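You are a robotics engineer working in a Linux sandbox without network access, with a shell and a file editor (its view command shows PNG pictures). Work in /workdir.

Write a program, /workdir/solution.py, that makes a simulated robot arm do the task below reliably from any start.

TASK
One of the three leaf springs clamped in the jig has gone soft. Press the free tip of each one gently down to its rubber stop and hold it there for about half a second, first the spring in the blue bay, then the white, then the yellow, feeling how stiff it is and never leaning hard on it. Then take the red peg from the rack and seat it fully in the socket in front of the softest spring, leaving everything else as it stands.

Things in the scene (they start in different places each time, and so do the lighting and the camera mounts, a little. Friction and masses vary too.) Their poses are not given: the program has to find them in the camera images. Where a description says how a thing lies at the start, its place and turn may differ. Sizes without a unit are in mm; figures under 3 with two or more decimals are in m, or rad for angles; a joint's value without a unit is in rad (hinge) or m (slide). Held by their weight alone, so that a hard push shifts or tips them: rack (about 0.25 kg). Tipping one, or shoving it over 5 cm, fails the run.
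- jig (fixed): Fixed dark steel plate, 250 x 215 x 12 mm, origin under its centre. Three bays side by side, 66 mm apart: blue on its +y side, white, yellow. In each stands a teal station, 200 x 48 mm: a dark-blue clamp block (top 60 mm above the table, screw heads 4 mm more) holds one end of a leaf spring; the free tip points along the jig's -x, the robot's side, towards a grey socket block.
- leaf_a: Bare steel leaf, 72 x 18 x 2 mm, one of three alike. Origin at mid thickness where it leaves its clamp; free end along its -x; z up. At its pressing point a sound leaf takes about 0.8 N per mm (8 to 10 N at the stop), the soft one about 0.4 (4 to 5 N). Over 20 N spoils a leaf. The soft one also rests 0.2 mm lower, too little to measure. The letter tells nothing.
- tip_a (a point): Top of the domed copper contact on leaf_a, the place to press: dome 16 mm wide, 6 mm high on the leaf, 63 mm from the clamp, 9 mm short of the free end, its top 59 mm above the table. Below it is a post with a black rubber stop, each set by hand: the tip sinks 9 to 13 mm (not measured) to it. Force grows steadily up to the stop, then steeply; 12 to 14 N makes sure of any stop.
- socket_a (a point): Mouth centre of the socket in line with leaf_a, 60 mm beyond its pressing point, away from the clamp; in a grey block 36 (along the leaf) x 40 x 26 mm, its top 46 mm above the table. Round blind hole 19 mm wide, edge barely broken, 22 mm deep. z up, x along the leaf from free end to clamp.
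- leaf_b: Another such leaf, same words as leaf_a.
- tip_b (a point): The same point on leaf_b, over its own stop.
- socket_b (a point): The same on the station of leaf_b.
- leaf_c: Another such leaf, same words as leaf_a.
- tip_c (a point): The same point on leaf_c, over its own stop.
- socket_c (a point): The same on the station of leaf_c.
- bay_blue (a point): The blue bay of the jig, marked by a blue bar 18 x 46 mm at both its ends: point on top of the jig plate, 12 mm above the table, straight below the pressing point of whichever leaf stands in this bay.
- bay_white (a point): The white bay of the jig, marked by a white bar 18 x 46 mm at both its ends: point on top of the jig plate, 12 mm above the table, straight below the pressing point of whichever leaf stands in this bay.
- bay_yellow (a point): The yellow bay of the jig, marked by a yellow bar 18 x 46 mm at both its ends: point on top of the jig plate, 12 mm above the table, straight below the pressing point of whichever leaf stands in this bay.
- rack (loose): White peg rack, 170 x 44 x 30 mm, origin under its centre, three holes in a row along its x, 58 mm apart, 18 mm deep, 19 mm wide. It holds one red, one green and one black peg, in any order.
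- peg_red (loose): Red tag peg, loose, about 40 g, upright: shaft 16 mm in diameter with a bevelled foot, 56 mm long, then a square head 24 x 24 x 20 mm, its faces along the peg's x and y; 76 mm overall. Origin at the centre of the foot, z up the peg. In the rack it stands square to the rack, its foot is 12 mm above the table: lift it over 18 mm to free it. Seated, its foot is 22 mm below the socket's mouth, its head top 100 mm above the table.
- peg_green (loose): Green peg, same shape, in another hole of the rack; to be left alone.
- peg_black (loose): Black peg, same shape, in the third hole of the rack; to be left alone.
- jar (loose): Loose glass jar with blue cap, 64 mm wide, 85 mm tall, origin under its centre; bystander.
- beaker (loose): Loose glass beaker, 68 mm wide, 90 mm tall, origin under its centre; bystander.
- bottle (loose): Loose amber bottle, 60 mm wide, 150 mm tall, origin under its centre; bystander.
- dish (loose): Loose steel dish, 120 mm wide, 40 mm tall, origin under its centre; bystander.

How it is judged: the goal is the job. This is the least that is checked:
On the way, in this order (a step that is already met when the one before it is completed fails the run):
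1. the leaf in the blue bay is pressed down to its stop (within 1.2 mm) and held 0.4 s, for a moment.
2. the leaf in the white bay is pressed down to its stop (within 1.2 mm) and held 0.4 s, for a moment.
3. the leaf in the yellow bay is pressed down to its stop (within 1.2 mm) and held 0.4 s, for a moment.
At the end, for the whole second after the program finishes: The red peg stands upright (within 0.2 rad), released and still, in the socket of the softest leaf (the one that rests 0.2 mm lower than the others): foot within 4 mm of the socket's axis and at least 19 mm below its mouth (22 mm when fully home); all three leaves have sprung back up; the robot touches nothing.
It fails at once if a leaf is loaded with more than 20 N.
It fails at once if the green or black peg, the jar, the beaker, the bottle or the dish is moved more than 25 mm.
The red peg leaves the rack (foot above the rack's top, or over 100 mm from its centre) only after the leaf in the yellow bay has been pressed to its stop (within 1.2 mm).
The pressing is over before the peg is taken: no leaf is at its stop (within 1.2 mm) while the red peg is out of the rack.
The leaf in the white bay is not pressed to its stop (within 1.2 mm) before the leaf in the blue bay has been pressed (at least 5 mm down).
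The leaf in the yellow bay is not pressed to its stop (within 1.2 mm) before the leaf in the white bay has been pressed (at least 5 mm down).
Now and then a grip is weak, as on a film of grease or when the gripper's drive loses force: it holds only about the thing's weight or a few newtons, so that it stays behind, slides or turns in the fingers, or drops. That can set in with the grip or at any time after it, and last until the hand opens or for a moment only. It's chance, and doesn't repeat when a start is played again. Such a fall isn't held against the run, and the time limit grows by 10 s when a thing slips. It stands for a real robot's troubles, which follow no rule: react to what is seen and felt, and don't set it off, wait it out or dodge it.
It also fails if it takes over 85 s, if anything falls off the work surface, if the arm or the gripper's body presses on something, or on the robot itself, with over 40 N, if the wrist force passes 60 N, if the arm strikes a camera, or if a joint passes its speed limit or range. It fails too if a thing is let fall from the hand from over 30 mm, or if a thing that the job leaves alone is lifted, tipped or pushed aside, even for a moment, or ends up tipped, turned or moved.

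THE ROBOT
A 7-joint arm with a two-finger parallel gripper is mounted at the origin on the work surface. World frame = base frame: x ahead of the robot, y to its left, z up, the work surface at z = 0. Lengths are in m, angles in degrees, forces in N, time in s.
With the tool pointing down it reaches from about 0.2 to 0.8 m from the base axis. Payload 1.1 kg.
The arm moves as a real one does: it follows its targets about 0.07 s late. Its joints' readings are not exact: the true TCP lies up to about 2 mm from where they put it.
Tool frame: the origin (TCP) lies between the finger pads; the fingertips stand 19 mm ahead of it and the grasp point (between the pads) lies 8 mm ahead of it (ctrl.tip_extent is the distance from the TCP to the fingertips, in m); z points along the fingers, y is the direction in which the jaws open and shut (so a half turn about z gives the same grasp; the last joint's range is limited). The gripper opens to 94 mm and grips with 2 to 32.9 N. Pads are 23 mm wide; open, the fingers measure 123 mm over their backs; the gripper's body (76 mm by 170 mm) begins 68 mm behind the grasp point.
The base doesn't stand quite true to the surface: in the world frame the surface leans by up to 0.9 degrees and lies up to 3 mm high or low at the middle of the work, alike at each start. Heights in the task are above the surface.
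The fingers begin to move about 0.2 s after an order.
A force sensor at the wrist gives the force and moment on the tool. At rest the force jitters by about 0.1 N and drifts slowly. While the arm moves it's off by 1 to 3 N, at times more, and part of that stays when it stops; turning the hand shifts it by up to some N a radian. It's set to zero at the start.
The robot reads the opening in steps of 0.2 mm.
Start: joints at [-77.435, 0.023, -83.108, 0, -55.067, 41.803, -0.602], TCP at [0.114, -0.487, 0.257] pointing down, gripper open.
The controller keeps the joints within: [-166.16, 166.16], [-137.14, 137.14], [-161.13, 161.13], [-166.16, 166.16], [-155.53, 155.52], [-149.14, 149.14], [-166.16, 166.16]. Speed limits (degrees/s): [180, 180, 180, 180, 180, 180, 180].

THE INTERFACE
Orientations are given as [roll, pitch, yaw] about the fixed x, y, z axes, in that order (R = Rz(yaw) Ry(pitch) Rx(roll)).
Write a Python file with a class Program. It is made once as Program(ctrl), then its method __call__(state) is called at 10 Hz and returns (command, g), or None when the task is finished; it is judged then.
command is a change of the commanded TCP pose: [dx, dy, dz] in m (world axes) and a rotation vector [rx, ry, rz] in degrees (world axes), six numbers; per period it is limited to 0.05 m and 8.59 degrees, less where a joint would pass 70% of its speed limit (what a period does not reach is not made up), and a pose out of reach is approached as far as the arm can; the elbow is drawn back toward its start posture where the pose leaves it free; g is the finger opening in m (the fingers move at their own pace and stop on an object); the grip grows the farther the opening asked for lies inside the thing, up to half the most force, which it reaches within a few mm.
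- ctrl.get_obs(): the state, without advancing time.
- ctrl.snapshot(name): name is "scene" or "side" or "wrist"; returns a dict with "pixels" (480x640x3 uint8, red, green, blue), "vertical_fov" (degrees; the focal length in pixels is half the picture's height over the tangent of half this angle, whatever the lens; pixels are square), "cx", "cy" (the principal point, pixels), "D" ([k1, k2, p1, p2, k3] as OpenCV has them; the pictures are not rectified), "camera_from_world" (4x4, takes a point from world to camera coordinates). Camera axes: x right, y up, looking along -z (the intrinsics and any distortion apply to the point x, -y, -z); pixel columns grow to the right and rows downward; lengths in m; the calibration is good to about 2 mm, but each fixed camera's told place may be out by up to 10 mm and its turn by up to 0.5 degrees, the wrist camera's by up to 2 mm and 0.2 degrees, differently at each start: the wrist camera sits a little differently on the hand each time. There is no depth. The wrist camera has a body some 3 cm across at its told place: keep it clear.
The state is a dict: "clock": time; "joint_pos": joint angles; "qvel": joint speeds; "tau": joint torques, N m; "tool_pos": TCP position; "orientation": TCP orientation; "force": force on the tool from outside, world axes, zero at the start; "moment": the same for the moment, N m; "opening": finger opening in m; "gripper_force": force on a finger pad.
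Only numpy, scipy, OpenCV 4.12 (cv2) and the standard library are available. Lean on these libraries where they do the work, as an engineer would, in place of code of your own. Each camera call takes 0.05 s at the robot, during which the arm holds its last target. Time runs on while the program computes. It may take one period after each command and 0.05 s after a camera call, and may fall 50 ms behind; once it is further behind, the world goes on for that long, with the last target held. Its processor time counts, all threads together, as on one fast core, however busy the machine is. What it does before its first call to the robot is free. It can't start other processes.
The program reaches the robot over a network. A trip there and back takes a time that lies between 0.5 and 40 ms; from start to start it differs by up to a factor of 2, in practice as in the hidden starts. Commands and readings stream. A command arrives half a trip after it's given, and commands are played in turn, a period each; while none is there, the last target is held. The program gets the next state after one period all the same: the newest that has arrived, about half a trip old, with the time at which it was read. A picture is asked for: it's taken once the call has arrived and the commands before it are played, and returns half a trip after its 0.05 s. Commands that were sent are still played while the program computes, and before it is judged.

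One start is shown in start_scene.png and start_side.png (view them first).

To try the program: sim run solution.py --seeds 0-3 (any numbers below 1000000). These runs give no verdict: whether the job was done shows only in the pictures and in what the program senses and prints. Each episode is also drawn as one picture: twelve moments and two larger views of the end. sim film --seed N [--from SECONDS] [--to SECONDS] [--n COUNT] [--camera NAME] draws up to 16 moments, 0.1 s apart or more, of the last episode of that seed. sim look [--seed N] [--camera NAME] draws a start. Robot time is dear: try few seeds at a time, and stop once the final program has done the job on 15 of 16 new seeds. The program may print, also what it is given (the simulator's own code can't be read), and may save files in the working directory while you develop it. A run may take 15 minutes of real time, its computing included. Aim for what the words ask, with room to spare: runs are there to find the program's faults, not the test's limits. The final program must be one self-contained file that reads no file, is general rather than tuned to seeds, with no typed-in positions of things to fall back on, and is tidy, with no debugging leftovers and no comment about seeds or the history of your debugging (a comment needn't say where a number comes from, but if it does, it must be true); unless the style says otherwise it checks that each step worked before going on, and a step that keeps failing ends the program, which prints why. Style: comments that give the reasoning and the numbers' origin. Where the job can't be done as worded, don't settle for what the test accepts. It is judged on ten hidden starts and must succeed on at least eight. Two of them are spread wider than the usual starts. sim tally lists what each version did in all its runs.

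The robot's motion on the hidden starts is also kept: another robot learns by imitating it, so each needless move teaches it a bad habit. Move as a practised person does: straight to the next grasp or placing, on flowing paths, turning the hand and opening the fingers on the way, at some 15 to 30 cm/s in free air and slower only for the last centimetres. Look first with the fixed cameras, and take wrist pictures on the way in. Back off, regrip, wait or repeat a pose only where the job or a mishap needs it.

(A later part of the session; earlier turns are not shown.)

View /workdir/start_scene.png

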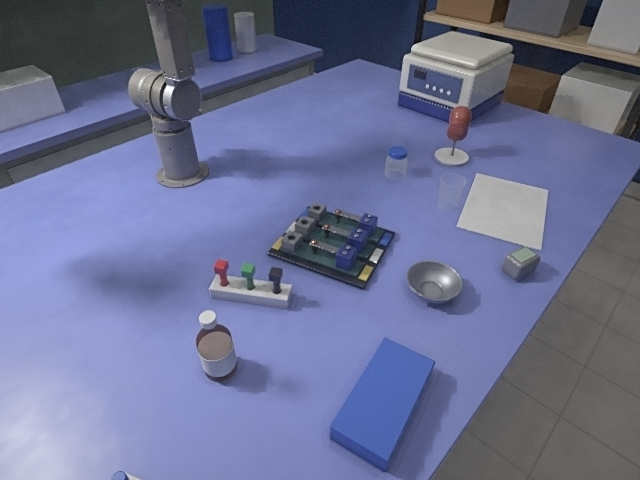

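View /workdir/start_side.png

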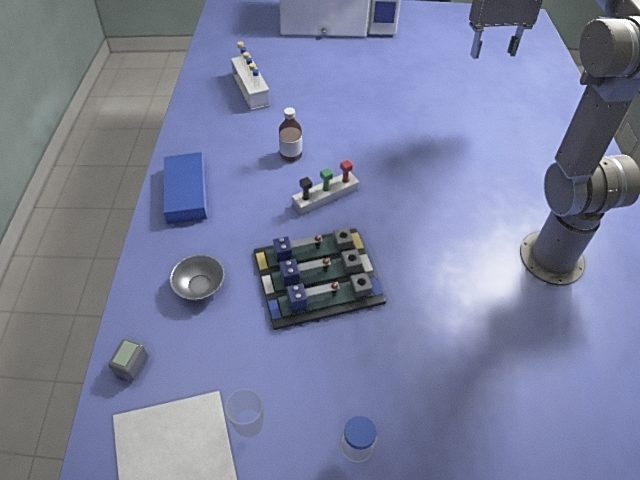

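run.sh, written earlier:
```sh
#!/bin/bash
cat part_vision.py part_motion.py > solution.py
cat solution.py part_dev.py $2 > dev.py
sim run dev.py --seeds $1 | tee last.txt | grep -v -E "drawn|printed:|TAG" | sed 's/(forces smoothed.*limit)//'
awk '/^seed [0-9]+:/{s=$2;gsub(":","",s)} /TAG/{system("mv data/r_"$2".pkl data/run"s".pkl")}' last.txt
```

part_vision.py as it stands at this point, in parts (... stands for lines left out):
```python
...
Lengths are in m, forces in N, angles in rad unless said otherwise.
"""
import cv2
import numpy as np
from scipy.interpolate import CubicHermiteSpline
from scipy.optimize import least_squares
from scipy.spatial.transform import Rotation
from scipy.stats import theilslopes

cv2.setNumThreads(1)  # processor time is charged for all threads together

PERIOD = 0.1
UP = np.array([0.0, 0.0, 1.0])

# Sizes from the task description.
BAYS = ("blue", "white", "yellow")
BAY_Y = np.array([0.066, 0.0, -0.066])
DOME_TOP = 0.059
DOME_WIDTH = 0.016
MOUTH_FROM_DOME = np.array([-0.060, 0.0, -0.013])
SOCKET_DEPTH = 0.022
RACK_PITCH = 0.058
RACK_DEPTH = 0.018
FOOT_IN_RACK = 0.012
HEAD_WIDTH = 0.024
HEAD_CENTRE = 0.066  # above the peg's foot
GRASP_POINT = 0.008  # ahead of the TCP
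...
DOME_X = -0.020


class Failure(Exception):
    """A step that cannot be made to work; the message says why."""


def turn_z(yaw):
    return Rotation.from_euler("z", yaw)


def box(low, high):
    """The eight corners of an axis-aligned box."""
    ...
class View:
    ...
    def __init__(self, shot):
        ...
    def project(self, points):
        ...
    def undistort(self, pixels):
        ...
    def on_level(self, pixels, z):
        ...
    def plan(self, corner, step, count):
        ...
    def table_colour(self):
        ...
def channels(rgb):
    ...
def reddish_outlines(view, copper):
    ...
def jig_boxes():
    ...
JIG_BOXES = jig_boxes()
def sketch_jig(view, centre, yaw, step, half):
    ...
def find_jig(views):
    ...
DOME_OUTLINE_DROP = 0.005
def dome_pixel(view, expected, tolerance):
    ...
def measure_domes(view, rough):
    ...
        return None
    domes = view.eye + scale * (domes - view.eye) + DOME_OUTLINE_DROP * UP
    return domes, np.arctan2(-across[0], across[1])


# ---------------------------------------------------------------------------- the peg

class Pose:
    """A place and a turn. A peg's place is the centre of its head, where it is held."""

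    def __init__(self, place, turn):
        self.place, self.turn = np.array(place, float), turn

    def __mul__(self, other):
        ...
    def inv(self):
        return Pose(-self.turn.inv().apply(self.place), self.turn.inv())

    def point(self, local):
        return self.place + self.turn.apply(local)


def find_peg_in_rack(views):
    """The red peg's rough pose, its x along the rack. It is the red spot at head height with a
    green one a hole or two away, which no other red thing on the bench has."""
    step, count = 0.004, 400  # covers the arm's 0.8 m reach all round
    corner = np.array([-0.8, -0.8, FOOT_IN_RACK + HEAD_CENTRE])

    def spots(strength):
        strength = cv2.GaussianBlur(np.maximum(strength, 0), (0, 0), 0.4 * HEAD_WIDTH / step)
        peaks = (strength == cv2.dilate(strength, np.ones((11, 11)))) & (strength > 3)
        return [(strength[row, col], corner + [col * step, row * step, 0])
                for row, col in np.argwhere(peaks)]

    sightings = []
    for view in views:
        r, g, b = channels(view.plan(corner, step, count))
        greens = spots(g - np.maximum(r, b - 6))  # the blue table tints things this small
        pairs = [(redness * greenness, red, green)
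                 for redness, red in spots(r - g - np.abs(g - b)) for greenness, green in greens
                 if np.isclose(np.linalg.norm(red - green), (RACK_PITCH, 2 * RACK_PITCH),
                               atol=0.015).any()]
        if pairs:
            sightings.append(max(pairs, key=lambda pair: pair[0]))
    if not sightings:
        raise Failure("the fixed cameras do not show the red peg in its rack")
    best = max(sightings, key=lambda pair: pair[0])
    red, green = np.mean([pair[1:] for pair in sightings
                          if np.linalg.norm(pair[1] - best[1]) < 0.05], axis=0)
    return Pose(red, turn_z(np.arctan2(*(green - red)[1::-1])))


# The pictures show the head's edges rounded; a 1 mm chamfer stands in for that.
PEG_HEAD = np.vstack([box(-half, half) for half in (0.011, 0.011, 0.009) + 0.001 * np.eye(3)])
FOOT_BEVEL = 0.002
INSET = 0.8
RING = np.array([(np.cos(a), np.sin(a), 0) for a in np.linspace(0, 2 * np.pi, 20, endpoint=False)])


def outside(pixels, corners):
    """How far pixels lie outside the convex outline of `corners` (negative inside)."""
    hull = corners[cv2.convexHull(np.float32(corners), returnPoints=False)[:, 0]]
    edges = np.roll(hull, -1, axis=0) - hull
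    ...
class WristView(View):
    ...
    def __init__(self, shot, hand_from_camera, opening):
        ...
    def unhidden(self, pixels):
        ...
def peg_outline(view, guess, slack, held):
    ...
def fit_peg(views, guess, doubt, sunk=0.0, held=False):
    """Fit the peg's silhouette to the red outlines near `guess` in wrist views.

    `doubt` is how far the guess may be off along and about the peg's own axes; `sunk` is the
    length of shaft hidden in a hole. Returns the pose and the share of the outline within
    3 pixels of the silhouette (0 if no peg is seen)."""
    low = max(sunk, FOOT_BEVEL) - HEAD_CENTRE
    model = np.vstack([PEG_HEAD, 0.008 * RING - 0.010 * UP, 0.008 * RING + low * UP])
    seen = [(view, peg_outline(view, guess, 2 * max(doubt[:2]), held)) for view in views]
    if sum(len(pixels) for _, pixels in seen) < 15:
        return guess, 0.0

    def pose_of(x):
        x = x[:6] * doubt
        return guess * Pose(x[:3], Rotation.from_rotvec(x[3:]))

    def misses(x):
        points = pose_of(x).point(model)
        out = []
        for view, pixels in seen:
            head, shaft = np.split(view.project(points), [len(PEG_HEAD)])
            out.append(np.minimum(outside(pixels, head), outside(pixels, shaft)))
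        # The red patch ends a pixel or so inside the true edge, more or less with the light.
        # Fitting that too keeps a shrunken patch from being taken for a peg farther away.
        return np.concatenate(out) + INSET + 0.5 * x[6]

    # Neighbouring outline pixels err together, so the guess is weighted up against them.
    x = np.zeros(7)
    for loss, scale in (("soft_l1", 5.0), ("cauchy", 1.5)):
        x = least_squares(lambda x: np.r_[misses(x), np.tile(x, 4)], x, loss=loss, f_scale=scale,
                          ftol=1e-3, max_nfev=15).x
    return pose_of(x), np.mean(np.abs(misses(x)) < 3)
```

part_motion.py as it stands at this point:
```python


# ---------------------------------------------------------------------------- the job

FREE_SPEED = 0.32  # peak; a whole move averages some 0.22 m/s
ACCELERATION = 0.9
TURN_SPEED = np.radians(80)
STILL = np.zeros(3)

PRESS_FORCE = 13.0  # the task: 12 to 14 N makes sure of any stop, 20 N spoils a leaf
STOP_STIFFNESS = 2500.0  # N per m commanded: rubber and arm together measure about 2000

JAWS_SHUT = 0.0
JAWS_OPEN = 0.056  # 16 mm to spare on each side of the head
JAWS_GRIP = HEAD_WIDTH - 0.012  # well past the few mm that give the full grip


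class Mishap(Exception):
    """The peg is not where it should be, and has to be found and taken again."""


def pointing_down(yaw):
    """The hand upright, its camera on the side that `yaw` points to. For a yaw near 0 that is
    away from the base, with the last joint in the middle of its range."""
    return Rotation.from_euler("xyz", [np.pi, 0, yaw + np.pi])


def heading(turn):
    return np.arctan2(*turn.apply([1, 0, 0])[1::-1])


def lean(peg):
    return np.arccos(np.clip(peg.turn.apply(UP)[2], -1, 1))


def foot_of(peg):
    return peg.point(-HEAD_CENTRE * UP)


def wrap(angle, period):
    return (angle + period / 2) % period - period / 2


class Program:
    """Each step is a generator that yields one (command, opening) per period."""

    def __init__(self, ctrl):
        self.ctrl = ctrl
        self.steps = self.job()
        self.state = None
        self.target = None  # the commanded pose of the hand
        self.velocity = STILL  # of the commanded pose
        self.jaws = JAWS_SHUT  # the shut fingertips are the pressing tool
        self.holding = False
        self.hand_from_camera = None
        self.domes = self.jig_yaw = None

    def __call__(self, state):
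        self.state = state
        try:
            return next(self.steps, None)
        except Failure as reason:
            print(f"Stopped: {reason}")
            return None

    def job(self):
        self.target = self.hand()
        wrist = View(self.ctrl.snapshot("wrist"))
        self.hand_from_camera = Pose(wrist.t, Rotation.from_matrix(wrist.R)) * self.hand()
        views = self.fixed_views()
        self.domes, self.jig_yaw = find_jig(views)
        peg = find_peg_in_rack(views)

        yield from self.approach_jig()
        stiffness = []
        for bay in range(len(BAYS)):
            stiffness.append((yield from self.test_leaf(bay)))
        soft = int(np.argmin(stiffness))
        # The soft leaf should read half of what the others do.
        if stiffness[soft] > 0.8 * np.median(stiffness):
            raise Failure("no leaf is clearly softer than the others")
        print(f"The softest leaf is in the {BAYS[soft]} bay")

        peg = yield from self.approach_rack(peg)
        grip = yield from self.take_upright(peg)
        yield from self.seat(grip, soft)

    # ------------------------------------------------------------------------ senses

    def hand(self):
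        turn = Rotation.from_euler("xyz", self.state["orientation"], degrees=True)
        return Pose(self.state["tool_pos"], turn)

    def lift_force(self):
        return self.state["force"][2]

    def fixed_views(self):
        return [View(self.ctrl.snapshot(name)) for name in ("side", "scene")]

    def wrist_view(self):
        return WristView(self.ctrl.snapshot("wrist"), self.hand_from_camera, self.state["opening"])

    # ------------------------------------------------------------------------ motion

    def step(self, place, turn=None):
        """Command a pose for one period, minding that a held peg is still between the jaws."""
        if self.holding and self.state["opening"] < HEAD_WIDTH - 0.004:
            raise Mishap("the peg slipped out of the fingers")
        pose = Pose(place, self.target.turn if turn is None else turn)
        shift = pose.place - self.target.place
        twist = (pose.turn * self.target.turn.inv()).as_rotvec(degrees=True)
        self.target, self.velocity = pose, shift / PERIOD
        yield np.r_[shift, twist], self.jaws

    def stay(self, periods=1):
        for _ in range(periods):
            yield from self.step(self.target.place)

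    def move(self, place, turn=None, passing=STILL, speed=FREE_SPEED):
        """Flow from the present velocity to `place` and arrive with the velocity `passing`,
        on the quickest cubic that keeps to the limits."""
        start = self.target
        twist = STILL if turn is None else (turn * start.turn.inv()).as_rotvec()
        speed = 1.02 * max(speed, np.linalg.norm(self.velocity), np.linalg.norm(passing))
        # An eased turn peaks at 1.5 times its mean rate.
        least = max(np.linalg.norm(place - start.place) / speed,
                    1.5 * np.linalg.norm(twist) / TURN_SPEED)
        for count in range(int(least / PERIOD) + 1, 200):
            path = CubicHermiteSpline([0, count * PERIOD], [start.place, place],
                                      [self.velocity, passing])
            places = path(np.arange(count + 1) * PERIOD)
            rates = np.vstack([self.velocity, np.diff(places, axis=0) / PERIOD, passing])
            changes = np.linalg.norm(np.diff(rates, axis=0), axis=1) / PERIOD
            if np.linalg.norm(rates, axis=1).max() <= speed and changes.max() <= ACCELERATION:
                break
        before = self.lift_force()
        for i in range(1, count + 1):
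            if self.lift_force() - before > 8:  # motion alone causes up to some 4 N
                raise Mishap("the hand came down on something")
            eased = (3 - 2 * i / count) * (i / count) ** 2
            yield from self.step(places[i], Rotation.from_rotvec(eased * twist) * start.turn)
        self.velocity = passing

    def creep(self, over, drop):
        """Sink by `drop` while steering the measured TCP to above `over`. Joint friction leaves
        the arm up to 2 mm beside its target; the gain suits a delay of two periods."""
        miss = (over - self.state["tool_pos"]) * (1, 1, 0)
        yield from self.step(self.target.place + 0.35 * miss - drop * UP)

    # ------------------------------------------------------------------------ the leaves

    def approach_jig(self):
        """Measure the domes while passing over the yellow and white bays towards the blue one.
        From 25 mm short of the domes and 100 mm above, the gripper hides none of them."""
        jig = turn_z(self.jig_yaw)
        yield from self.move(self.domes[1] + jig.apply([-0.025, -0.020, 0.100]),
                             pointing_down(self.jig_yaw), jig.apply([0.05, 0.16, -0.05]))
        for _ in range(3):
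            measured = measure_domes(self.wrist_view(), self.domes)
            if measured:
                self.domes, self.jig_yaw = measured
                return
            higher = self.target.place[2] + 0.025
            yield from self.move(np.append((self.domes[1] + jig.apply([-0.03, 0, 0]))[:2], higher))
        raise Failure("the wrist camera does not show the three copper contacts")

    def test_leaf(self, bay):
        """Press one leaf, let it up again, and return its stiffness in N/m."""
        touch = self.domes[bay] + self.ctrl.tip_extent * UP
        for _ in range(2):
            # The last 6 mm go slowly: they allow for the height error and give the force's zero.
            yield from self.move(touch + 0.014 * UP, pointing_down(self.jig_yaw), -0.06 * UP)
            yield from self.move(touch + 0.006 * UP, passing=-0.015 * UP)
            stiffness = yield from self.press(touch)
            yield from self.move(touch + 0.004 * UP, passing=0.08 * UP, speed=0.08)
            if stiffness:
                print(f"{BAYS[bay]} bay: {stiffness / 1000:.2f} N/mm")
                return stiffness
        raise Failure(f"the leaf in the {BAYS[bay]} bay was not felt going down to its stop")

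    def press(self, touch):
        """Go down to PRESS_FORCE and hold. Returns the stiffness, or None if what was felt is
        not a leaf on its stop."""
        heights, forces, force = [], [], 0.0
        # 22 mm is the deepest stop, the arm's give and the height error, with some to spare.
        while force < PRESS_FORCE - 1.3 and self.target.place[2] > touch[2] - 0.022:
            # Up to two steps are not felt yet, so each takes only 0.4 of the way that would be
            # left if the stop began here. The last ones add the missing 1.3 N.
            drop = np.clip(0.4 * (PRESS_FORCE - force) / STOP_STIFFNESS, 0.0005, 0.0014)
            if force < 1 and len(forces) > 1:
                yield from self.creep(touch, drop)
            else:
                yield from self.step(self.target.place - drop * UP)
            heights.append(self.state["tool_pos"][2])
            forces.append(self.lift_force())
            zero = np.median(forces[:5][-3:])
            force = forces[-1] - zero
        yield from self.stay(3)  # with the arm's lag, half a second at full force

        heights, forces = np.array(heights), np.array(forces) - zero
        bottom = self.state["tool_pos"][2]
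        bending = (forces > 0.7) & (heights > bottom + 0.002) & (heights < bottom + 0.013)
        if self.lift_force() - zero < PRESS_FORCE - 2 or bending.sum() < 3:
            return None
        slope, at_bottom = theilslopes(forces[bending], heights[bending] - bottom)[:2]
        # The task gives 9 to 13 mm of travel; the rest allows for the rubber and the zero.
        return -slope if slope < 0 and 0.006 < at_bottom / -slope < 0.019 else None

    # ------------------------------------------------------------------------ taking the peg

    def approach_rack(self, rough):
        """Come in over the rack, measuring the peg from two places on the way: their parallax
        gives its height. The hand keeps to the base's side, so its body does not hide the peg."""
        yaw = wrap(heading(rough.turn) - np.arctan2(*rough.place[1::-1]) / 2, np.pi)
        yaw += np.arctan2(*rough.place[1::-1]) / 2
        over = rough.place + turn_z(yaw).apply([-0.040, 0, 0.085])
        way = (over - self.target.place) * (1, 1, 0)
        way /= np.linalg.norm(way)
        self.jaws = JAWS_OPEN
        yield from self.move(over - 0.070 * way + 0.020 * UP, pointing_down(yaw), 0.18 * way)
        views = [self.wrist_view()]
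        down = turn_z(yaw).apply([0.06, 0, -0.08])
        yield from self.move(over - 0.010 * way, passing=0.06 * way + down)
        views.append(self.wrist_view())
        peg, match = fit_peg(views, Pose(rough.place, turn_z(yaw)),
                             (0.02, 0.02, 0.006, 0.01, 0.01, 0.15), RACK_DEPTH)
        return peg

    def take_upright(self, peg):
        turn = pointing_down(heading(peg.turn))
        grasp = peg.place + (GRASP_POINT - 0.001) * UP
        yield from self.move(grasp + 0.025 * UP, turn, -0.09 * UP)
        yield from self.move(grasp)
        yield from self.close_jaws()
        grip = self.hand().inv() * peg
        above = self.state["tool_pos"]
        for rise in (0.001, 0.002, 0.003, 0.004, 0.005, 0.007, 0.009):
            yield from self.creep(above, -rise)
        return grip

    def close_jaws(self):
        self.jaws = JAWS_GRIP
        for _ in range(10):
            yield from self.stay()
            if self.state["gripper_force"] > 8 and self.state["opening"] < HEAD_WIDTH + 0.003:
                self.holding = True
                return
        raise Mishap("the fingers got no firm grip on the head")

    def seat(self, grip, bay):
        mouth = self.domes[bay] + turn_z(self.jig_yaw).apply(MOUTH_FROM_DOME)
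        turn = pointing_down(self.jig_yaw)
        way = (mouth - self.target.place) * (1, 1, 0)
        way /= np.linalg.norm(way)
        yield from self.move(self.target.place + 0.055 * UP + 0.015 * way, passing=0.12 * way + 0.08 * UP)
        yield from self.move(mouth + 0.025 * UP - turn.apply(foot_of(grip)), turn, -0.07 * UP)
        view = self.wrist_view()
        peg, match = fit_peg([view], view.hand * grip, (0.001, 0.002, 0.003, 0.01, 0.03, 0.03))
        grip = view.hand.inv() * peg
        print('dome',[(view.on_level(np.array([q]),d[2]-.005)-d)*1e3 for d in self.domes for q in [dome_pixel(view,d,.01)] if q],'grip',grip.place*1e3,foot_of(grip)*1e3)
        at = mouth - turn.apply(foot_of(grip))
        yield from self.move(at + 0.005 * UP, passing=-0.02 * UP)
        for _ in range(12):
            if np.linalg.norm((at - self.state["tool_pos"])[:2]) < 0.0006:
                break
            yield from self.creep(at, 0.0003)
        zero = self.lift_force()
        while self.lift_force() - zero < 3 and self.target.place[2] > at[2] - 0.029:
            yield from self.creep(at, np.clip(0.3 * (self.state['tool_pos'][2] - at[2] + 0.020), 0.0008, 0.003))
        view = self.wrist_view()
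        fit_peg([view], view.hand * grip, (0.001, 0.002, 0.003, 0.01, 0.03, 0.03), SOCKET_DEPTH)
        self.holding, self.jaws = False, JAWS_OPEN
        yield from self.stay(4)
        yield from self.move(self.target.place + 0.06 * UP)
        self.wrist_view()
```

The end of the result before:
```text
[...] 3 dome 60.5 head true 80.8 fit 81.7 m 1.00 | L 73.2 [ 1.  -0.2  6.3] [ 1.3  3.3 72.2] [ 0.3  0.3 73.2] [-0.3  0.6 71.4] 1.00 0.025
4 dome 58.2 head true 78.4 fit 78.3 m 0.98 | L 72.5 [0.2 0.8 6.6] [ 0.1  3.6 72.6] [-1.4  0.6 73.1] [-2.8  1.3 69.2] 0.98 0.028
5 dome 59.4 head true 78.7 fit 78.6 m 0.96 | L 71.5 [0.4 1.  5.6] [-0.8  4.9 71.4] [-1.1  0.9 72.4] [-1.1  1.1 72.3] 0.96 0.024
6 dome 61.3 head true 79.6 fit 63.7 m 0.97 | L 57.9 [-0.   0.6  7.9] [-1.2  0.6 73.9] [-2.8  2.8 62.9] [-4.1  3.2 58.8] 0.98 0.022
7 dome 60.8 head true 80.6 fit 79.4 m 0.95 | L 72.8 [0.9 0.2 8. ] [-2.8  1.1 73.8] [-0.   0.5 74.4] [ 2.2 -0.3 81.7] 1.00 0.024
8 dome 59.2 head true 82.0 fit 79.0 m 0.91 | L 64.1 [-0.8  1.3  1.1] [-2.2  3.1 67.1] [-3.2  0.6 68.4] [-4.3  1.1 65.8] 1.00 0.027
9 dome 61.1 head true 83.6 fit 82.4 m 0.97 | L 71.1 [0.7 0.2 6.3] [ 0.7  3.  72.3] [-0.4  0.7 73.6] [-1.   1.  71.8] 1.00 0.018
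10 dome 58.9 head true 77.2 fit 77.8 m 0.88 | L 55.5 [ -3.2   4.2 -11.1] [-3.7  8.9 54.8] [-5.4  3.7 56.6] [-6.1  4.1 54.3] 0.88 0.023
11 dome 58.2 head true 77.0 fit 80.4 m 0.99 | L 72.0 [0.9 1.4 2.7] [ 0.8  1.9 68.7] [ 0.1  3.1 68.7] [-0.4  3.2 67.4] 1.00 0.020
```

```bash
cd /workdir; python3 - <<'E'
s=open('part_vision.py').read()
def rep(a,b):
    global s
    assert a in s,a
    s=s.replace(a,b)
def between(a,b,new):
    global s
    i=s.index(a);j=s.index(b,i) if b else len(s)
    s=s[:i]+new+s[j:]
rep("from scipy.stats import theilslopes\n","")
rep("FOOT_BEVEL = 0.002\nINSET = 0.8\n","FOOT_BEVEL = 0.001  # not given; with this the fit agrees with where the peg was gripped\n")
rep("+ INSET + 0.5","+ 0.8 + 0.5")
rep("UP = np.array([0.0, 0.0, 1.0])\n","UP = np.array([0.0, 0.0, 1.0])\nLEVEL = np.array([1.0, 1.0, 0.0])\n")
between("    # Neighbouring outline pixels",None,'''    def residuals(x, scale):
        # A Cauchy loss on the outline alone: reflections may be outliers, the guess may not.
        # Neighbouring pixels err together, so each counts for little.
        miss = misses(x) / scale
        return np.r_[0.5 * scale * np.sign(miss) * np.sqrt(np.log1p(miss ** 2)), x]

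    x = np.zeros(7)
    for scale in (15.0, 1.5):
        x = least_squares(residuals, x, args=(scale,), ftol=1e-3, max_nfev=20).x
    return pose_of(x), np.mean(np.abs(misses(x)) < 3)


def largest_red_patch(view):
    """The outline of the largest red patch and its centre, or None if none could be the peg."""
    outline = max(reddish_outlines(view, copper=False), key=len, default=[])
    if len(outline) < 100:
        return None
    m = cv2.moments(np.float32(outline))
    return outline, np.array([[m["m10"], m["m01"]]]) / max(m["m00"], 1)


def fit_loose_peg(views):
    """The pose and match of a peg that may stand, lean or lie, from two wrist views."""
    patches = [largest_red_patch(view) for view in views]
    if any(patch is None for patch in patches):
        return None, 0.0

    def centres(z):
        return [view.on_level(patch[1], z)[0] for view, patch in zip(views, patches)]

    z = min(np.arange(0, 0.11, 0.002), key=lambda z: np.linalg.norm(np.subtract(*centres(z))))
    centre = np.mean(centres(z), axis=0)
    # The thin end reaches farthest from the patch's centre, which lies 2 cm down the shaft.
    rim = centre - views[1].on_level(patches[1][0], z)
    to_head = bearing(rim[np.linalg.norm(rim, axis=1).argmax()])
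    fits = [fit_peg(views, Pose(centre, turn_z(yaw)), (0.01, 0.01, 0.01, 0.03, 0.03, 0.5),
                    RACK_DEPTH) for yaw in (0, np.pi / 4)]
    for tilt, spin in ((45, 0), (86, 0), (86, 45), (120, 0)):
        turn = turn_z(to_head) * Rotation.from_euler("YZ", (tilt, spin), degrees=True)
        fits.append(fit_peg(views, Pose(centre + turn.apply(0.02 * UP), turn),
                            (0.01, 0.01, 0.01, 0.3, 0.3, 0.3)))
    return max(fits, key=lambda fit: fit[1])


def free_room(views):
    """A function that gives a place's distance to the nearest thing on the table. What stands
    there makes edges at the same place in both plans; the arm above it does not."""
    edges = [cv2.dilate(cv2.Canny(cv2.blur(view.plan(PLAN_CORNER, PLAN_STEP, PLAN_COUNT), (3, 3)),
                                  30, 60), np.ones((7, 7))) for view in views]
    room = cv2.distanceTransform(~np.minimum(*edges), cv2.DIST_L2, 3) * PLAN_STEP
    return lambda place: room[tuple(np.int32((place - PLAN_CORNER) / PLAN_STEP)[1::-1])]
''')
between("def find_peg_in_rack","    if not sightings:",'''# Plans of the whole of the arm's 0.8 m reach, at 6 pixels to a peg's head.
PLAN_CORNER, PLAN_STEP, PLAN_COUNT = np.array([-0.9, -0.9, 0.0]), 0.004, 450


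def peg_colours(view, z):
    """How red and how green the view's plan at height z is."""
    r, g, b = channels(view.plan(PLAN_CORNER + z * UP, PLAN_STEP, PLAN_COUNT))
    # The blue table tints things this small, so a little blue is forgiven in the green.
    return np.maximum([r - g - np.abs(g - b), g - np.maximum(r, b - 6)], 0)


def spots(plan, z):
    """(strength, place) of the head-sized peaks in a plan at height z."""
    plan = cv2.GaussianBlur(plan, (0, 0), 0.4 * HEAD_WIDTH / PLAN_STEP)
    peaks = (plan == cv2.dilate(plan, np.ones((11, 11)))) & (plan > 3)
    return [(plan[row, col], PLAN_CORNER + [col * PLAN_STEP, row * PLAN_STEP, z])
            for row, col in np.argwhere(peaks)]


def find_new_red_spot(before, after):
    """Where the fixed views show red that was not there at the start, or None."""
    z, found = 0.03, []  # a fallen peg lies between the table and the top of the jig
    for old, new in zip(before, after):
        was_red = cv2.dilate(peg_colours(old, z)[0], np.ones((3, 3)))
        found += spots(np.maximum(peg_colours(new, z)[0] - was_red, 0), z)
    strength, place = max(found, key=lambda spot: spot[0], default=(0, None))
    return place if strength > 8 else None


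def find_peg_in_rack(views):
    """The red head's rough place and the rack's yaw. It is the red spot at head height with a
    green one a hole or two away, which no other red thing on the bench has."""
    z, sightings = FOOT_IN_RACK + HEAD_CENTRE, []
    for view in views:
        reds, greens = (spots(plan, z) for plan in peg_colours(view, z))
        pairs = [(redness * greenness, red, green)
                 for redness, red in reds for greenness, green in greens
                 if np.isclose(np.linalg.norm(red - green), (RACK_PITCH, 2 * RACK_PITCH),
                               atol=0.015).any()]
        if pairs:
            sightings.append(max(pairs, key=lambda pair: pair[0]))
''')
rep("    return Pose(red, turn_z(np.arctan2(*(green - red)[1::-1])))","    return red, wrap(bearing(green - red), np.pi)")
i=s.index("class Pose:");j=s.index("# Plans of the whole");pose=s[i:j];s=s[:i]+s[j:]
rep("def turn_z(yaw):",'''class Mishap(Failure):
    """A slip or a bump, after which the peg has to be found and taken afresh."""


'''+pose+'''def bearing(vector):
    return np.arctan2(vector[1], vector[0])


def wrap(angle, period=2 * np.pi):
    return (angle + period / 2) % period - period / 2


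def turn_z(yaw):''')
open('part_vision.py','w').write(s)

s=open('part_motion.py').read()
between("class Mishap","def pointing_down","")
rep("JAWS_OPEN = 0.056  # 16 mm to spare on each side of the head\n","JAWS_OPEN = 0.048  # 12 mm to spare on each side of the head\nJAWS_NARROW = 0.038  # for a fallen peg, which may lie close to something\n")
rep("full grip\n","full grip\n\nGOOD_MATCH = 0.6  # right fits of the peg's silhouette score about 0.9\n")
between("def heading","def lean","")
between("def wrap","class Program",'''def pitch_in(grip):
    """The angle about the jaws' axis from the fingers' direction to the held peg's foot."""
    x, _, z = grip.turn.apply(-UP)
    return np.arctan2(x, z)


''')
rep("        self.domes = self.jig_yaw = None\n","        self.first_views = None\n        self.domes = self.jig_yaw = self.rack_yaw = None\n")
between("        views = self.fixed_views()","        yield from self.approach_jig()",'''        self.first_views = self.fixed_views()
        self.domes, self.jig_yaw = find_jig(self.first_views)
        head, self.rack_yaw = find_peg_in_rack(self.first_views)

''')
between("        peg = yield from self.approach_rack(peg)","    # -----",'''        peg = yield from self.approach_rack(head)
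        for _ in range(6):
            try:
                if peg is None:
                    peg = yield from self.find_loose_peg()
                if not self.is_seated(peg, soft):
                    yield from self.deliver(peg, soft)
                print(f"The red peg is seated in the {BAYS[soft]} bay")
                return
            except Mishap as reason:
                print(f"Mishap: {reason}")
                peg = None
        raise Failure("the red peg could not be seated in six tries")

    def deliver(self, peg, bay):
        if lean(peg) < np.radians(35):
            grip = yield from self.take_standing(peg)
        else:
            grip = yield from self.take_lying(peg)
        yield from self.seat(grip, bay)

''')
rep('''    # ------------------------------------------------------------------------ motion
''','''    def measure_grip(self, view, grip, sunk=0.0):
        """The held peg's pose in the hand. The pads let it slide lengthwise and swing about the
        jaws' axis, unless a hole holds it straight; sideways there is only the camera's error."""
        across = 0.001 if abs(pitch_in(grip)) < 0.3 else 0.003
        doubt = (across, 0.002, 0.008, 0.01, 0.01 if sunk else 0.15, 0.02)
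        peg, match = fit_peg([view], view.hand * grip, doubt, sunk, held=True)
        return view.hand.inv() * peg if match > GOOD_MATCH else grip

    # ------------------------------------------------------------------------ motion
''')
rep('''        twist = STILL if turn is None else (turn * start.turn.inv()).as_rotvec()
''','''        turn = start.turn if turn is None else turn
        # The base's swing is taken out first, so the wrist turns the way that suits its range.
        swing = wrap(bearing(place) - bearing(start.place))
        twist = (turn_z(-swing) * turn * start.turn.inv()).as_rotvec()
''')
rep("np.linalg.norm(twist) / TURN","np.linalg.norm(twist + swing * UP) / TURN")
between("        before = self.lift_force()","    # -----",'''        forces = []
        for i in range(1, count + 1):
            forces.append(self.lift_force())
            if forces[-1] - np.median(forces[-7:-1] or forces) > 8:  # motion causes up to 4 N
                yield from self.step(self.state["tool_pos"] + 0.003 * UP)
                self.velocity = STILL
                raise Mishap("the hand came down on something")
            eased = (3 - 2 * i / count) * (i / count) ** 2
            turned = turn_z(eased * swing) * Rotation.from_rotvec(eased * twist)
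            yield from self.step(places[i], turned * start.turn)
        self.velocity = passing

    def creep(self, shift, miss):
        """Move by `shift` while steering out the measured level `miss`. On an upright path the
        base joint sticks, up to 2 mm beside its target, and needs a firm push; the joints that
        set the reach are moving, and would overshoot with the same gain."""
        arm = turn_z(bearing(self.target.place))
        steer = arm.apply(arm.inv().apply(miss) * (0.15, 0.5, 0))
        yield from self.step(self.target.place + shift + np.clip(steer, -0.001, 0.001))

    def carry(self, place, turn, clear):
        """Rise until the TCP is at the height `clear`, cross over, and come down to `place`."""
        way = turn_z(bearing(place - self.target.place)).apply([1, 0, 0])
        if clear - self.target.place[2] > 0.015:
            top = self.target.place * LEVEL + clear * UP + 0.015 * way
            yield from self.move(top, passing=0.13 * way + 0.05 * UP)
        yield from self.move(place, turn, -0.07 * UP)

    def open_jaws(self):
        self.holding, self.jaws = False, JAWS_OPEN
        for _ in range(10):
            if self.state["opening"] > HEAD_WIDTH + 0.004:
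                return
            yield from self.stay()
        raise Failure("the fingers do not open")

''')
between("        heights, forces, force = []","    # ------------------------------------------------------------------------ taking",'''        heights, forces, force, zero = [], [], 0.0, 0.0
        # 22 mm is the deepest stop, the arm's give and the height error, with some to spare.
        while force < PRESS_FORCE - 1.5 and self.target.place[2] > touch[2] - 0.022:
            # Up to two steps are not felt yet, so each takes only 0.4 of the way that would be
            # left if the stop began here. The last ones add the missing 1.5 N.
            drop = np.clip(0.4 * (PRESS_FORCE - force) / STOP_STIFFNESS, 0.0005, 0.0014)
            free = force < 1 and len(forces) > 1
            yield from self.creep(-drop * UP, touch - self.state["tool_pos"] if free else STILL)
            heights.append(self.state["tool_pos"][2] - touch[2])
            forces.append(self.lift_force())
            zero = np.median(forces[:5])
            force = forces[-1] - zero
        yield from self.stay(3)  # with the arm's lag, half a second at full force

        bottom = self.state["tool_pos"][2] - touch[2]
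        if self.lift_force() - zero < PRESS_FORCE - 2 or bottom > -0.005:
            return None
        above_stop = np.array(heights) > bottom + 0.002  # the rubber gives up to 2 mm
        heights, forces = np.array(heights)[above_stop], np.array(forces)[above_stop]

        def residuals(x):
            # Flat, then linear from the contact on. The force is good to about 0.4 N while
            # creeping, and the contact is expected within 1.5 mm of where the dome was seen.
            offset, stiffness, contact = x
            model = offset + stiffness * np.maximum(contact - heights, 0)
            return np.r_[(model - forces) / 0.4, contact / 0.0015]

        return least_squares(residuals, (zero, 600, 0), x_scale=(1, 100, 0.001),
                             loss="soft_l1").x[1]

''')
between("    def approach_rack",None,'''    def approach_rack(self, head):
        """Come in over the rack from its side and measure the peg from two places on the way.
        The hand keeps to the base's side of the peg, so that its body does not hide it."""
        self.jaws = JAWS_OPEN
        # The domes have shown how high the table seems to the wrist camera.
        head = head + (self.domes[:, 2].mean() - DOME_TOP) * UP
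        rack = turn_z(self.rack_yaw)
        side = np.sign(rack.inv().apply(self.target.place - head)[1])
        views = []
        for offset, passing in (([-0.055, 0.065 * side, 0.100], [0.02, -0.18 * side, 0]),
                                ([-0.040, 0.012 * side, 0.082], [0.07, -0.07 * side, -0.08])):
            yield from self.move(head + rack.apply(offset), pointing_down(self.rack_yaw),
                                 rack.apply(passing))
            views.append(self.wrist_view())
        peg, match = fit_peg(views, Pose(head, rack), (0.02, 0.02, 0.002, 0.005, 0.005, 0.15),
                             RACK_DEPTH)
        return peg if match > GOOD_MATCH else None

    def take_standing(self, peg):
        """Grip from above, by the two faces that keep the fingers clear of the rack's row."""
        yaw = bearing(peg.turn.apply([1, 0, 0]))
        spin = self.rack_yaw + wrap(yaw - self.rack_yaw, np.pi / 2) - yaw
        # The arm ends a descent a millimetre or two high, so it aims that much deeper.
        return (yield from self.take(peg, peg.turn * pointing_down(spin),
                                     (0, 0, GRASP_POINT - 0.001), peg.turn.apply(UP)))

    def take(self, peg, turn, head_in_hand, out):
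        """Grip the head, draw the peg out along `out`, and return its pose in the hand."""
        grasp, back = peg.place - turn.apply(head_in_hand), turn.apply(-UP)
        yield from self.move(grasp + 0.028 * back, turn, -0.08 * back)
        yield from self.move(grasp, speed=0.08)
        yield from self.close_jaws()

        # The pads square the head to themselves; only its pitch about their axis is left.
        hand = self.hand()
        grip = hand.inv() * peg
        grip.turn = Rotation.from_euler("y", np.pi + pitch_in(grip))
        # Start gently: the joints break free one by one, and a lurch would drag the rack.
        for rise in (0.001, 0.002, 0.003, 0.004, 0.005, 0.007):
            miss = hand.place - self.state["tool_pos"]
            yield from self.creep(rise * out, miss - (miss @ out) * out)
        # Checked now, a peg that is staying behind can still be let back into its hole.
        lifted = self.measure_grip(self.wrist_view(), grip)
        if lifted.place[2] - grip.place[2] > 0.007:
            raise Mishap("the peg is sliding out of the fingers")
        yield from self.step(self.target.place + 0.010 * out)
        return lifted

    def close_jaws(self):
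        """Close on the head; a grip well short of the usual 16 N is opened and made again."""
        for _ in range(2):
            self.jaws = JAWS_GRIP
            for _ in range(9):
                yield from self.stay()
                on_head = abs(self.state["opening"] - HEAD_WIDTH) < 0.003
                if on_head and self.state["gripper_force"] > 7:
                    self.holding = True
                    return
            yield from self.open_jaws()
        raise Mishap("the fingers got no firm grip on the head")

    # ------------------------------------------------------------------------ seating the peg

    def mouth(self, bay):
        return self.domes[bay] + turn_z(self.jig_yaw).apply(MOUTH_FROM_DOME)

    def is_seated(self, peg, bay):
        """The play in the socket lets the head lean 9 mm aside; on the rim it is 22 mm higher."""
        off = peg.place - self.mouth(bay) - (HEAD_CENTRE - SOCKET_DEPTH) * UP
        return lean(peg) < 0.25 and np.linalg.norm(off[:2]) < 0.012 and abs(off[2]) < 0.010

    def aim(self, grip, foot):
        """The hand's place and turn that hold the peg upright with its foot at `foot`. A pitch
        under 0.05 is left alone: the socket takes up to 0.13."""
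        pitch = pitch_in(grip) if abs(pitch_in(grip)) > 0.05 else 0.0
        turn = pointing_down(self.jig_yaw) * Rotation.from_euler("y", -pitch)
        return foot - turn.apply(foot_of(grip)), turn

    def refresh_dome(self, view, bay):
        """Shift the bay's dome, and with it its socket, onto the ray on which it is seen now."""
        pixel = dome_pixel(view, self.domes[bay], 0.008)
        if pixel:
            middle = self.domes[bay] - DOME_OUTLINE_DROP * UP
            ray = view.on_level(np.array([pixel]), middle[2])[0] - view.eye
            self.domes[bay] += view.eye + ray * ((middle - view.eye) @ ray) / (ray @ ray) - middle

    def seat(self, grip, bay):
        """Carry the peg to the bay's socket, put it in, let go and check that it stands there."""
        # The foot travels 10 mm above the other pegs' heads, the tallest things on the way.
        clear = 0.098 - self.target.turn.apply(foot_of(grip))[2]
        yield from self.carry(*self.aim(grip, self.mouth(bay) + 0.028 * UP), clear)
        # Should the foot land on the rim, try round about in steps below the 3 mm of play.
        for offset in ((0, 0), (-1, 0), (1, 0), (0, 1), (0, -1), (-2, 0), (2, 0)):
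            aside = turn_z(self.jig_yaw).apply([*offset, 0]) * 0.002
            yield from self.move(*self.aim(grip, self.mouth(bay) + aside + 0.014 * UP), -0.03 * UP)
            view, expected = self.wrist_view(), foot_of(grip)
            grip = self.measure_grip(view, grip)
            self.refresh_dome(view, bay)
            if np.linalg.norm(foot_of(grip) - expected) > 0.005:  # it has moved in the fingers
                yield from self.move(*self.aim(grip, self.mouth(bay) + aside + 0.012 * UP),
                                     -0.02 * UP)
            depth = yield from self.lower_into(grip, self.mouth(bay) + aside)
            # The hand's depth proves nothing if the peg has slid in the fingers, so look.
            view = self.wrist_view()
            grip = self.measure_grip(view, grip, np.clip(depth, FOOT_BEVEL, SOCKET_DEPTH))
            peg = view.hand * grip
            if foot_of(peg)[2] < self.mouth(bay)[2] - 0.6 * SOCKET_DEPTH:
                break
            print("The peg met the socket's rim")
        else:
            raise Failure("the peg does not go into the socket")

        yield from self.open_jaws()
        yield from self.move(self.target.point(-0.055 * UP))
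        peg, match = fit_peg([self.wrist_view()], peg, (0.003, 0.003, 0.004, 0.05, 0.05, 0.1),
                             SOCKET_DEPTH)
        if match < GOOD_MATCH or not self.is_seated(peg, bay):
            raise Mishap("the peg is not seen standing in the socket")

    def lower_into(self, grip, mouth):
        """Steer the foot down through `mouth` until it meets something; returns its depth.
        The descent never pauses, because the joints would stick and then lurch by 2 mm."""
        unloaded = []
        while True:
            miss = mouth - foot_of(self.hand() * grip)
            depth = miss[2]
            if depth < -0.004 or not unloaded:
                unloaded.append(self.lift_force())
            load = self.lift_force() - np.median(unloaded[-5:])
            # At the mouth a little more force is allowed, for the bevel to guide the foot in.
            if load > (3 if depth > 0.012 else 6) or depth > SOCKET_DEPTH + 0.005:
                break
            # Slow where a contact can come, at the mouth and at the bottom (mm, mm per period).
            drop = np.interp(depth * 1000, (-15, -6, 2, 5, 10, 17), (3, 1.6, 1.6, 3, 3, 1)) / 1000
            if -0.008 < depth < 0 and np.linalg.norm(miss[:2]) > 0.0008:
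                drop /= 2
            yield from self.creep(-drop * UP, miss if depth < 0.002 else STILL)
        yield from self.step(self.target.place + 0.001 * UP)  # takes back the step not yet felt
        return depth

    # ------------------------------------------------------------------------ after a mishap

    def find_loose_peg(self):
        """Let go, rise, and find the peg: where red has newly appeared, or else under the hand."""
        if self.holding and self.state["opening"] > HEAD_WIDTH - 0.004:
            yield from self.set_down()
        yield from self.move(self.target.place + 0.15 * self.velocity)  # brake
        yield from self.open_jaws()
        below = self.target.place * LEVEL + 0.05 * UP
        yield from self.move(self.target.place * LEVEL + max(self.target.place[2], 0.18) * UP)
        for spot in (find_new_red_spot(self.first_views, self.fixed_views()), below):
            if spot is not None and 0.27 < np.linalg.norm(spot[:2]) < 0.78:
                peg = yield from self.survey(spot)
                if peg:
                    return peg
        raise Mishap("the red peg is not seen within reach")

    def survey(self, spot):
        """The pose of a peg near `spot` from two wrist views 70 mm apart, or None. At this height
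        the fingertips clear the 150 mm bottle; the camera sits 70 mm outward of the TCP."""
        yaw, views = bearing(spot), []
        for aside in (-0.060, 0.010):
            yield from self.move(spot * LEVEL + turn_z(yaw).apply([-0.060, aside, 0.19]),
                                 pointing_down(yaw))
            views.append(self.wrist_view())
            patch = largest_red_patch(views[-1])
            if patch:
                spot = views[-1].on_level(patch[1], spot[2])[0]
        peg, match = fit_loose_peg(views)
        return peg if match > GOOD_MATCH else None

    def set_down(self):
        """Lower the held peg until it rests on something."""
        forces = [self.lift_force()]
        while forces[-1] - np.median(forces[-8:]) < 3 and self.target.place[2] > 0.010:
            yield from self.step(self.target.place - 0.002 * UP)
            forces.append(self.lift_force())
        yield from self.step(self.target.place + 0.002 * UP)
        yield from self.open_jaws()

    def take_lying(self, peg):
        """Grip a fallen peg with the fingers slanting 45 degrees towards its foot, so that
        slanting as far the other way stands it up. The hand needs open table behind the head
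        for this, and the wrist wants the foot to point away from the base."""
        if lean(peg) > np.radians(150):
            raise Failure("the peg stands on its head, where it cannot be gripped")
        room = free_room(self.first_views)

        def roomy(place, to_foot):
            # The gripper's body is 85 mm to each side and comes lowest 75 mm behind the head.
            return room(place) > 0.05 and room(place - turn_z(to_foot).apply([0.075, 0, 0])) > 0.09

        def handy(peg):
            to_foot = bearing(peg.turn.apply(-UP))
            return (abs(wrap(to_foot - bearing(peg.place))) < 0.8 and roomy(peg.place, to_foot)
                    and np.linalg.norm(peg.place[:2]) > 0.44)  # keeps the wrist off the base

        if not handy(peg):
            places = [turn_z(angle).apply([reach, 0, 0]) for reach in (0.48, 0.53, 0.58)
                      for angle in np.radians(range(-80, 81, 3))]
            places = [place for place in places if room(place) > 0.09 and all(
                roomy(turn_z(a).apply(place), bearing(place) - 12 * a) for a in (-0.04, 0, 0.04))]
            if not places:
                raise Failure("there is no open place to turn the fallen peg over")
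            place = min(places, key=lambda place: np.linalg.norm(place - peg.place))
            yield from self.lay_out(peg, place)
            peg = yield from self.survey(place + 0.01 * UP)
            if peg is None or not handy(peg):
                raise Mishap("the peg does not lie as it was put down")

        self.jaws = JAWS_OPEN
        turn = pointing_down(bearing(peg.turn.apply(-UP))) * Rotation.from_euler("y", -np.pi / 4)
        yield from self.move(peg.place + turn.apply(-0.05 * UP) + 0.04 * UP, turn, -0.1 * UP)
        # Held this near the fingertips, the head keeps their lower corners 3 mm off the table.
        return (yield from self.take(peg, turn, (0.003, 0, 0.0155), UP))

    def lay_out(self, peg, place):
        """Pick a fallen peg up from straight above and lay it at `place`, its foot outward."""
        wrist, laid = wrap(bearing(peg.turn.apply(-UP)) - bearing(peg.place)), 0.0
        if abs(wrist) > np.radians(150):  # the last joint ends at 166: grip the other way round
            wrist = wrap(wrist + np.pi)
            laid = np.copysign(np.radians(152), wrist)
        self.jaws = JAWS_NARROW
        turn = pointing_down(bearing(peg.place) + wrist)
        yield from self.move(peg.place * LEVEL + 0.14 * UP, turn, -0.1 * UP)
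        grip = yield from self.take(peg, turn, (0, 0, GRASP_POINT + 0.003), UP)
        lowest = max(grip.place[2], foot_of(grip)[2]) + HEAD_WIDTH / 2
        turn = pointing_down(bearing(place) + laid)
        yield from self.carry(place + (lowest + 0.10) * UP, turn, lowest + 0.11)
        yield from self.move(place + (lowest + 0.012) * UP, passing=-0.02 * UP)
        yield from self.set_down()
        yield from self.move(self.target.place + 0.08 * UP, passing=0.15 * UP)
''')
open('part_motion.py','w').write(s)
E
./run.sh 5-6; ./run.sh 8-10
```

```text
seed 5: ran (24.77 s, 0.12 s of it while the program computed)
  peaks : {'wrist_N': 15.09, 'joint_speed': 0.26}
    blue bay: 0.33 N/mm
    white bay: 0.81 N/mm
    yellow bay: 0.82 N/mm
    The softest leaf is in the blue bay
      fit [ 519.4 -292.1   79.1] d [ 7.1 -2.9  0.7] [0.4 0.1 1.5] match 0.96 cpu 0.024
      fit [ 518.3 -291.5   90.8] d [ 0.3 -0.3 -1.2] [ 0.  -0.7  0.1] match 0.98 cpu 0.012
      fit [536.4 241.7 135.2] d [-0.1 -0.6  0.1] [-0.   0.1  0. ] match 1.00 cpu 0.012
      fit [536.  242.7  92.6] d [1.8 0.9 2.3] [ 0.1 -0.9  0.1] match 1.00 cpu 0.012
      fit [535.3 241.6  92.8] d [-0.6 -1.2  0.2] [ 0.9 -1.1 -0. ] match 1.00 cpu 0.012
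    The red peg is seated in the blue bay
seed 6: ran (23.2 s, 0.11 s of it while the program computed)
  peaks : {'wrist_N': 14.7, 'joint_speed': 0.27}
    blue bay: 0.81 N/mm
    white bay: 0.79 N/mm
    yellow bay: 0.37 N/mm
    The softest leaf is in the yellow bay
      fit [ 419.  -138.    79.5] d [ 3.2 -1.7 -0.8] [ 0.3 -0.1 -1.9] match 0.94 cpu 0.028
      fit [ 417.3 -138.    92.6] d [-0.3 -0.6 -1.3] [-0.  -1.5  0.2] match 0.88 cpu 0.016
      fit [475.9  80.  137.1] d [-0.1 -0.3 -0.5] [ 0.   1.  -0.1] match 1.00 cpu 0.012
      fit [475.9  79.9  92.5] d [1.6 1.5 2. ] [ 0.1 -0.9  0. ] match 1.00 cpu 0.012
      fit [475.1  78.6  92.3] d [-0.8 -1.3 -0.1] [ 0.8 -1.7  0.4] match 1.00 cpu 0.012
    The red peg is seated in the yellow bay
2 run
seed 8: ran (30.22 s, 0.1 s of it while the program computed)
  peaks : {'wrist_N': 14.38, 'joint_speed': 0.26}
    blue bay: 0.82 N/mm
    white bay: 0.78 N/mm
    yellow bay: 0.39 N/mm
    The softest leaf is in the yellow bay
      fit [ 369.1 -275.6   77.8] d [-4.1  9.6 -0.5] [-0.  -0.2  1.4] match 0.92 cpu 0.032
      fit [ 368.3 -272.4   89.1] d [-0.6  2.3 -3.2] [-0.2 -0.1 -0. ] match 0.59 cpu 0.016
      fit [441.8  49.3 131. ] d [-0.3  0.6 -2.8] [ 0.1 -0.4  0. ] match 1.00 cpu 0.012
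      fit [440.1  48.4 104.1] d [0.7 0.1 0.7] [-0.  -0.6  0.1] match 0.89 cpu 0.011
    The peg met the socket's rim
      fit [435.6  46.7 120. ] d [-0.3 -1.4 -0.1] [-0.1 -0.   0. ] match 0.90 cpu 0.016
      fit [437.5  48.7 107.9] d [0.5 0.4 0.4] [ 0.1 -0.5  0.1] match 0.98 cpu 0.012
    The peg met the socket's rim
      fit [438.1  48.5 118.8] d [-0.4 -0.2 -0.2] [-0.   0.7 -0. ] match 1.00 cpu 0.015
      fit [441.1  48.9 108. ] d [0.3 0.  0.2] [ 0.  -0.4  0. ] match 1.00 cpu 0.012
    The peg met the socket's rim
      fit [436.9  48.5 118.3] d [-0.4 -0.1 -0.3] [-0.   0.3 -0. ] match 0.98 cpu 0.012
      fit [439.4  48.9 108.1] d [0.6 0.1 0.6] [ 0.1 -0.5  0.1] match 1.00 cpu 0.012
    The peg met the socket's rim
      fit [436.8  45.4 118.5] d [-0.4 -0.1 -0.2] [0.  0.7 0. ] match 0.92 cpu 0.012
      fit [440.9  47.8  90.9] d [1.7 1.  1.7] [ 0.1 -0.9  0.1] match 1.00 cpu 0.012
      fit [439.6  46.5  91.1] d [-1.5 -1.   0.2] [ 0.5 -2.4 -0. ] match 1.00 cpu 0.012
    The red peg is seated in the yellow bay
seed 9: ran (22.86 s, 0.1 s of it while the program computed)
  peaks : {'wrist_N': 15.57, 'joint_speed': 0.24}
    blue bay: 0.75 N/mm
    white bay: 0.42 N/mm
    yellow bay: 0.81 N/mm
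    The softest leaf is in the white bay
      fit [ 509.6 -222.9   81.3] d [ 13.1 -13.    1.1] [ 0.4  0.1 -2.7] match 0.97 cpu 0.023
      fit [ 507.9 -222.2   93.8] d [-0.3  0.6 -1.2] [-0.   0.2 -0.2] match 0.87 cpu 0.016
      fit [497.6  58.7 133.9] d [-0.1 -0.7 -0.6] [ 0.  -0.6  0.2] match 1.00 cpu 0.012
      fit [498.4  58.6  92.9] d [1.3 1.8 1.4] [ 0.1 -0.7  0. ] match 0.94 cpu 0.016
      fit [496.9  55.6  91.5] d [-2.  -2.7 -1.3] [ 2.8 -2.4  1.2] match 1.00 cpu 0.012
    The red peg is seated in the white bay
seed 10: ran (22.85 s, 0.09 s of it while the program computed)
  peaks : {'wrist_N': 15.44, 'joint_speed': 0.45}
    blue bay: 0.82 N/mm
    white bay: 0.82 N/mm
    yellow bay: 0.46 N/mm
    The softest leaf is in the yellow bay
      fit [ 405.8 -176.8   77.7] d [ -0.8 -13.4  -0.2] [ 0.5  0.  -0.4] match 0.92 cpu 0.028
      fit [ 405.2 -177.2   89.6] d [ 0.2 -1.  -2.6] [-0.  -0.4 -0.1] match 0.98 cpu 0.020
      fit [460.9  66.3 136.8] d [-0.2  0.1  0.2] [-0.  -0.1 -0.2] match 1.00 cpu 0.011
      fit [460.3  66.1  89.9] d [1.5 0.6 1.7] [ 0.1 -0.8  0.1] match 0.94 cpu 0.016
      fit [458.3  64.1  90.7] d [-1.4 -2.3  0.8] [ 2.2 -3.   2.2] match 1.00 cpu 0.016
    The red peg is seated in the yellow bay
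3 run
```

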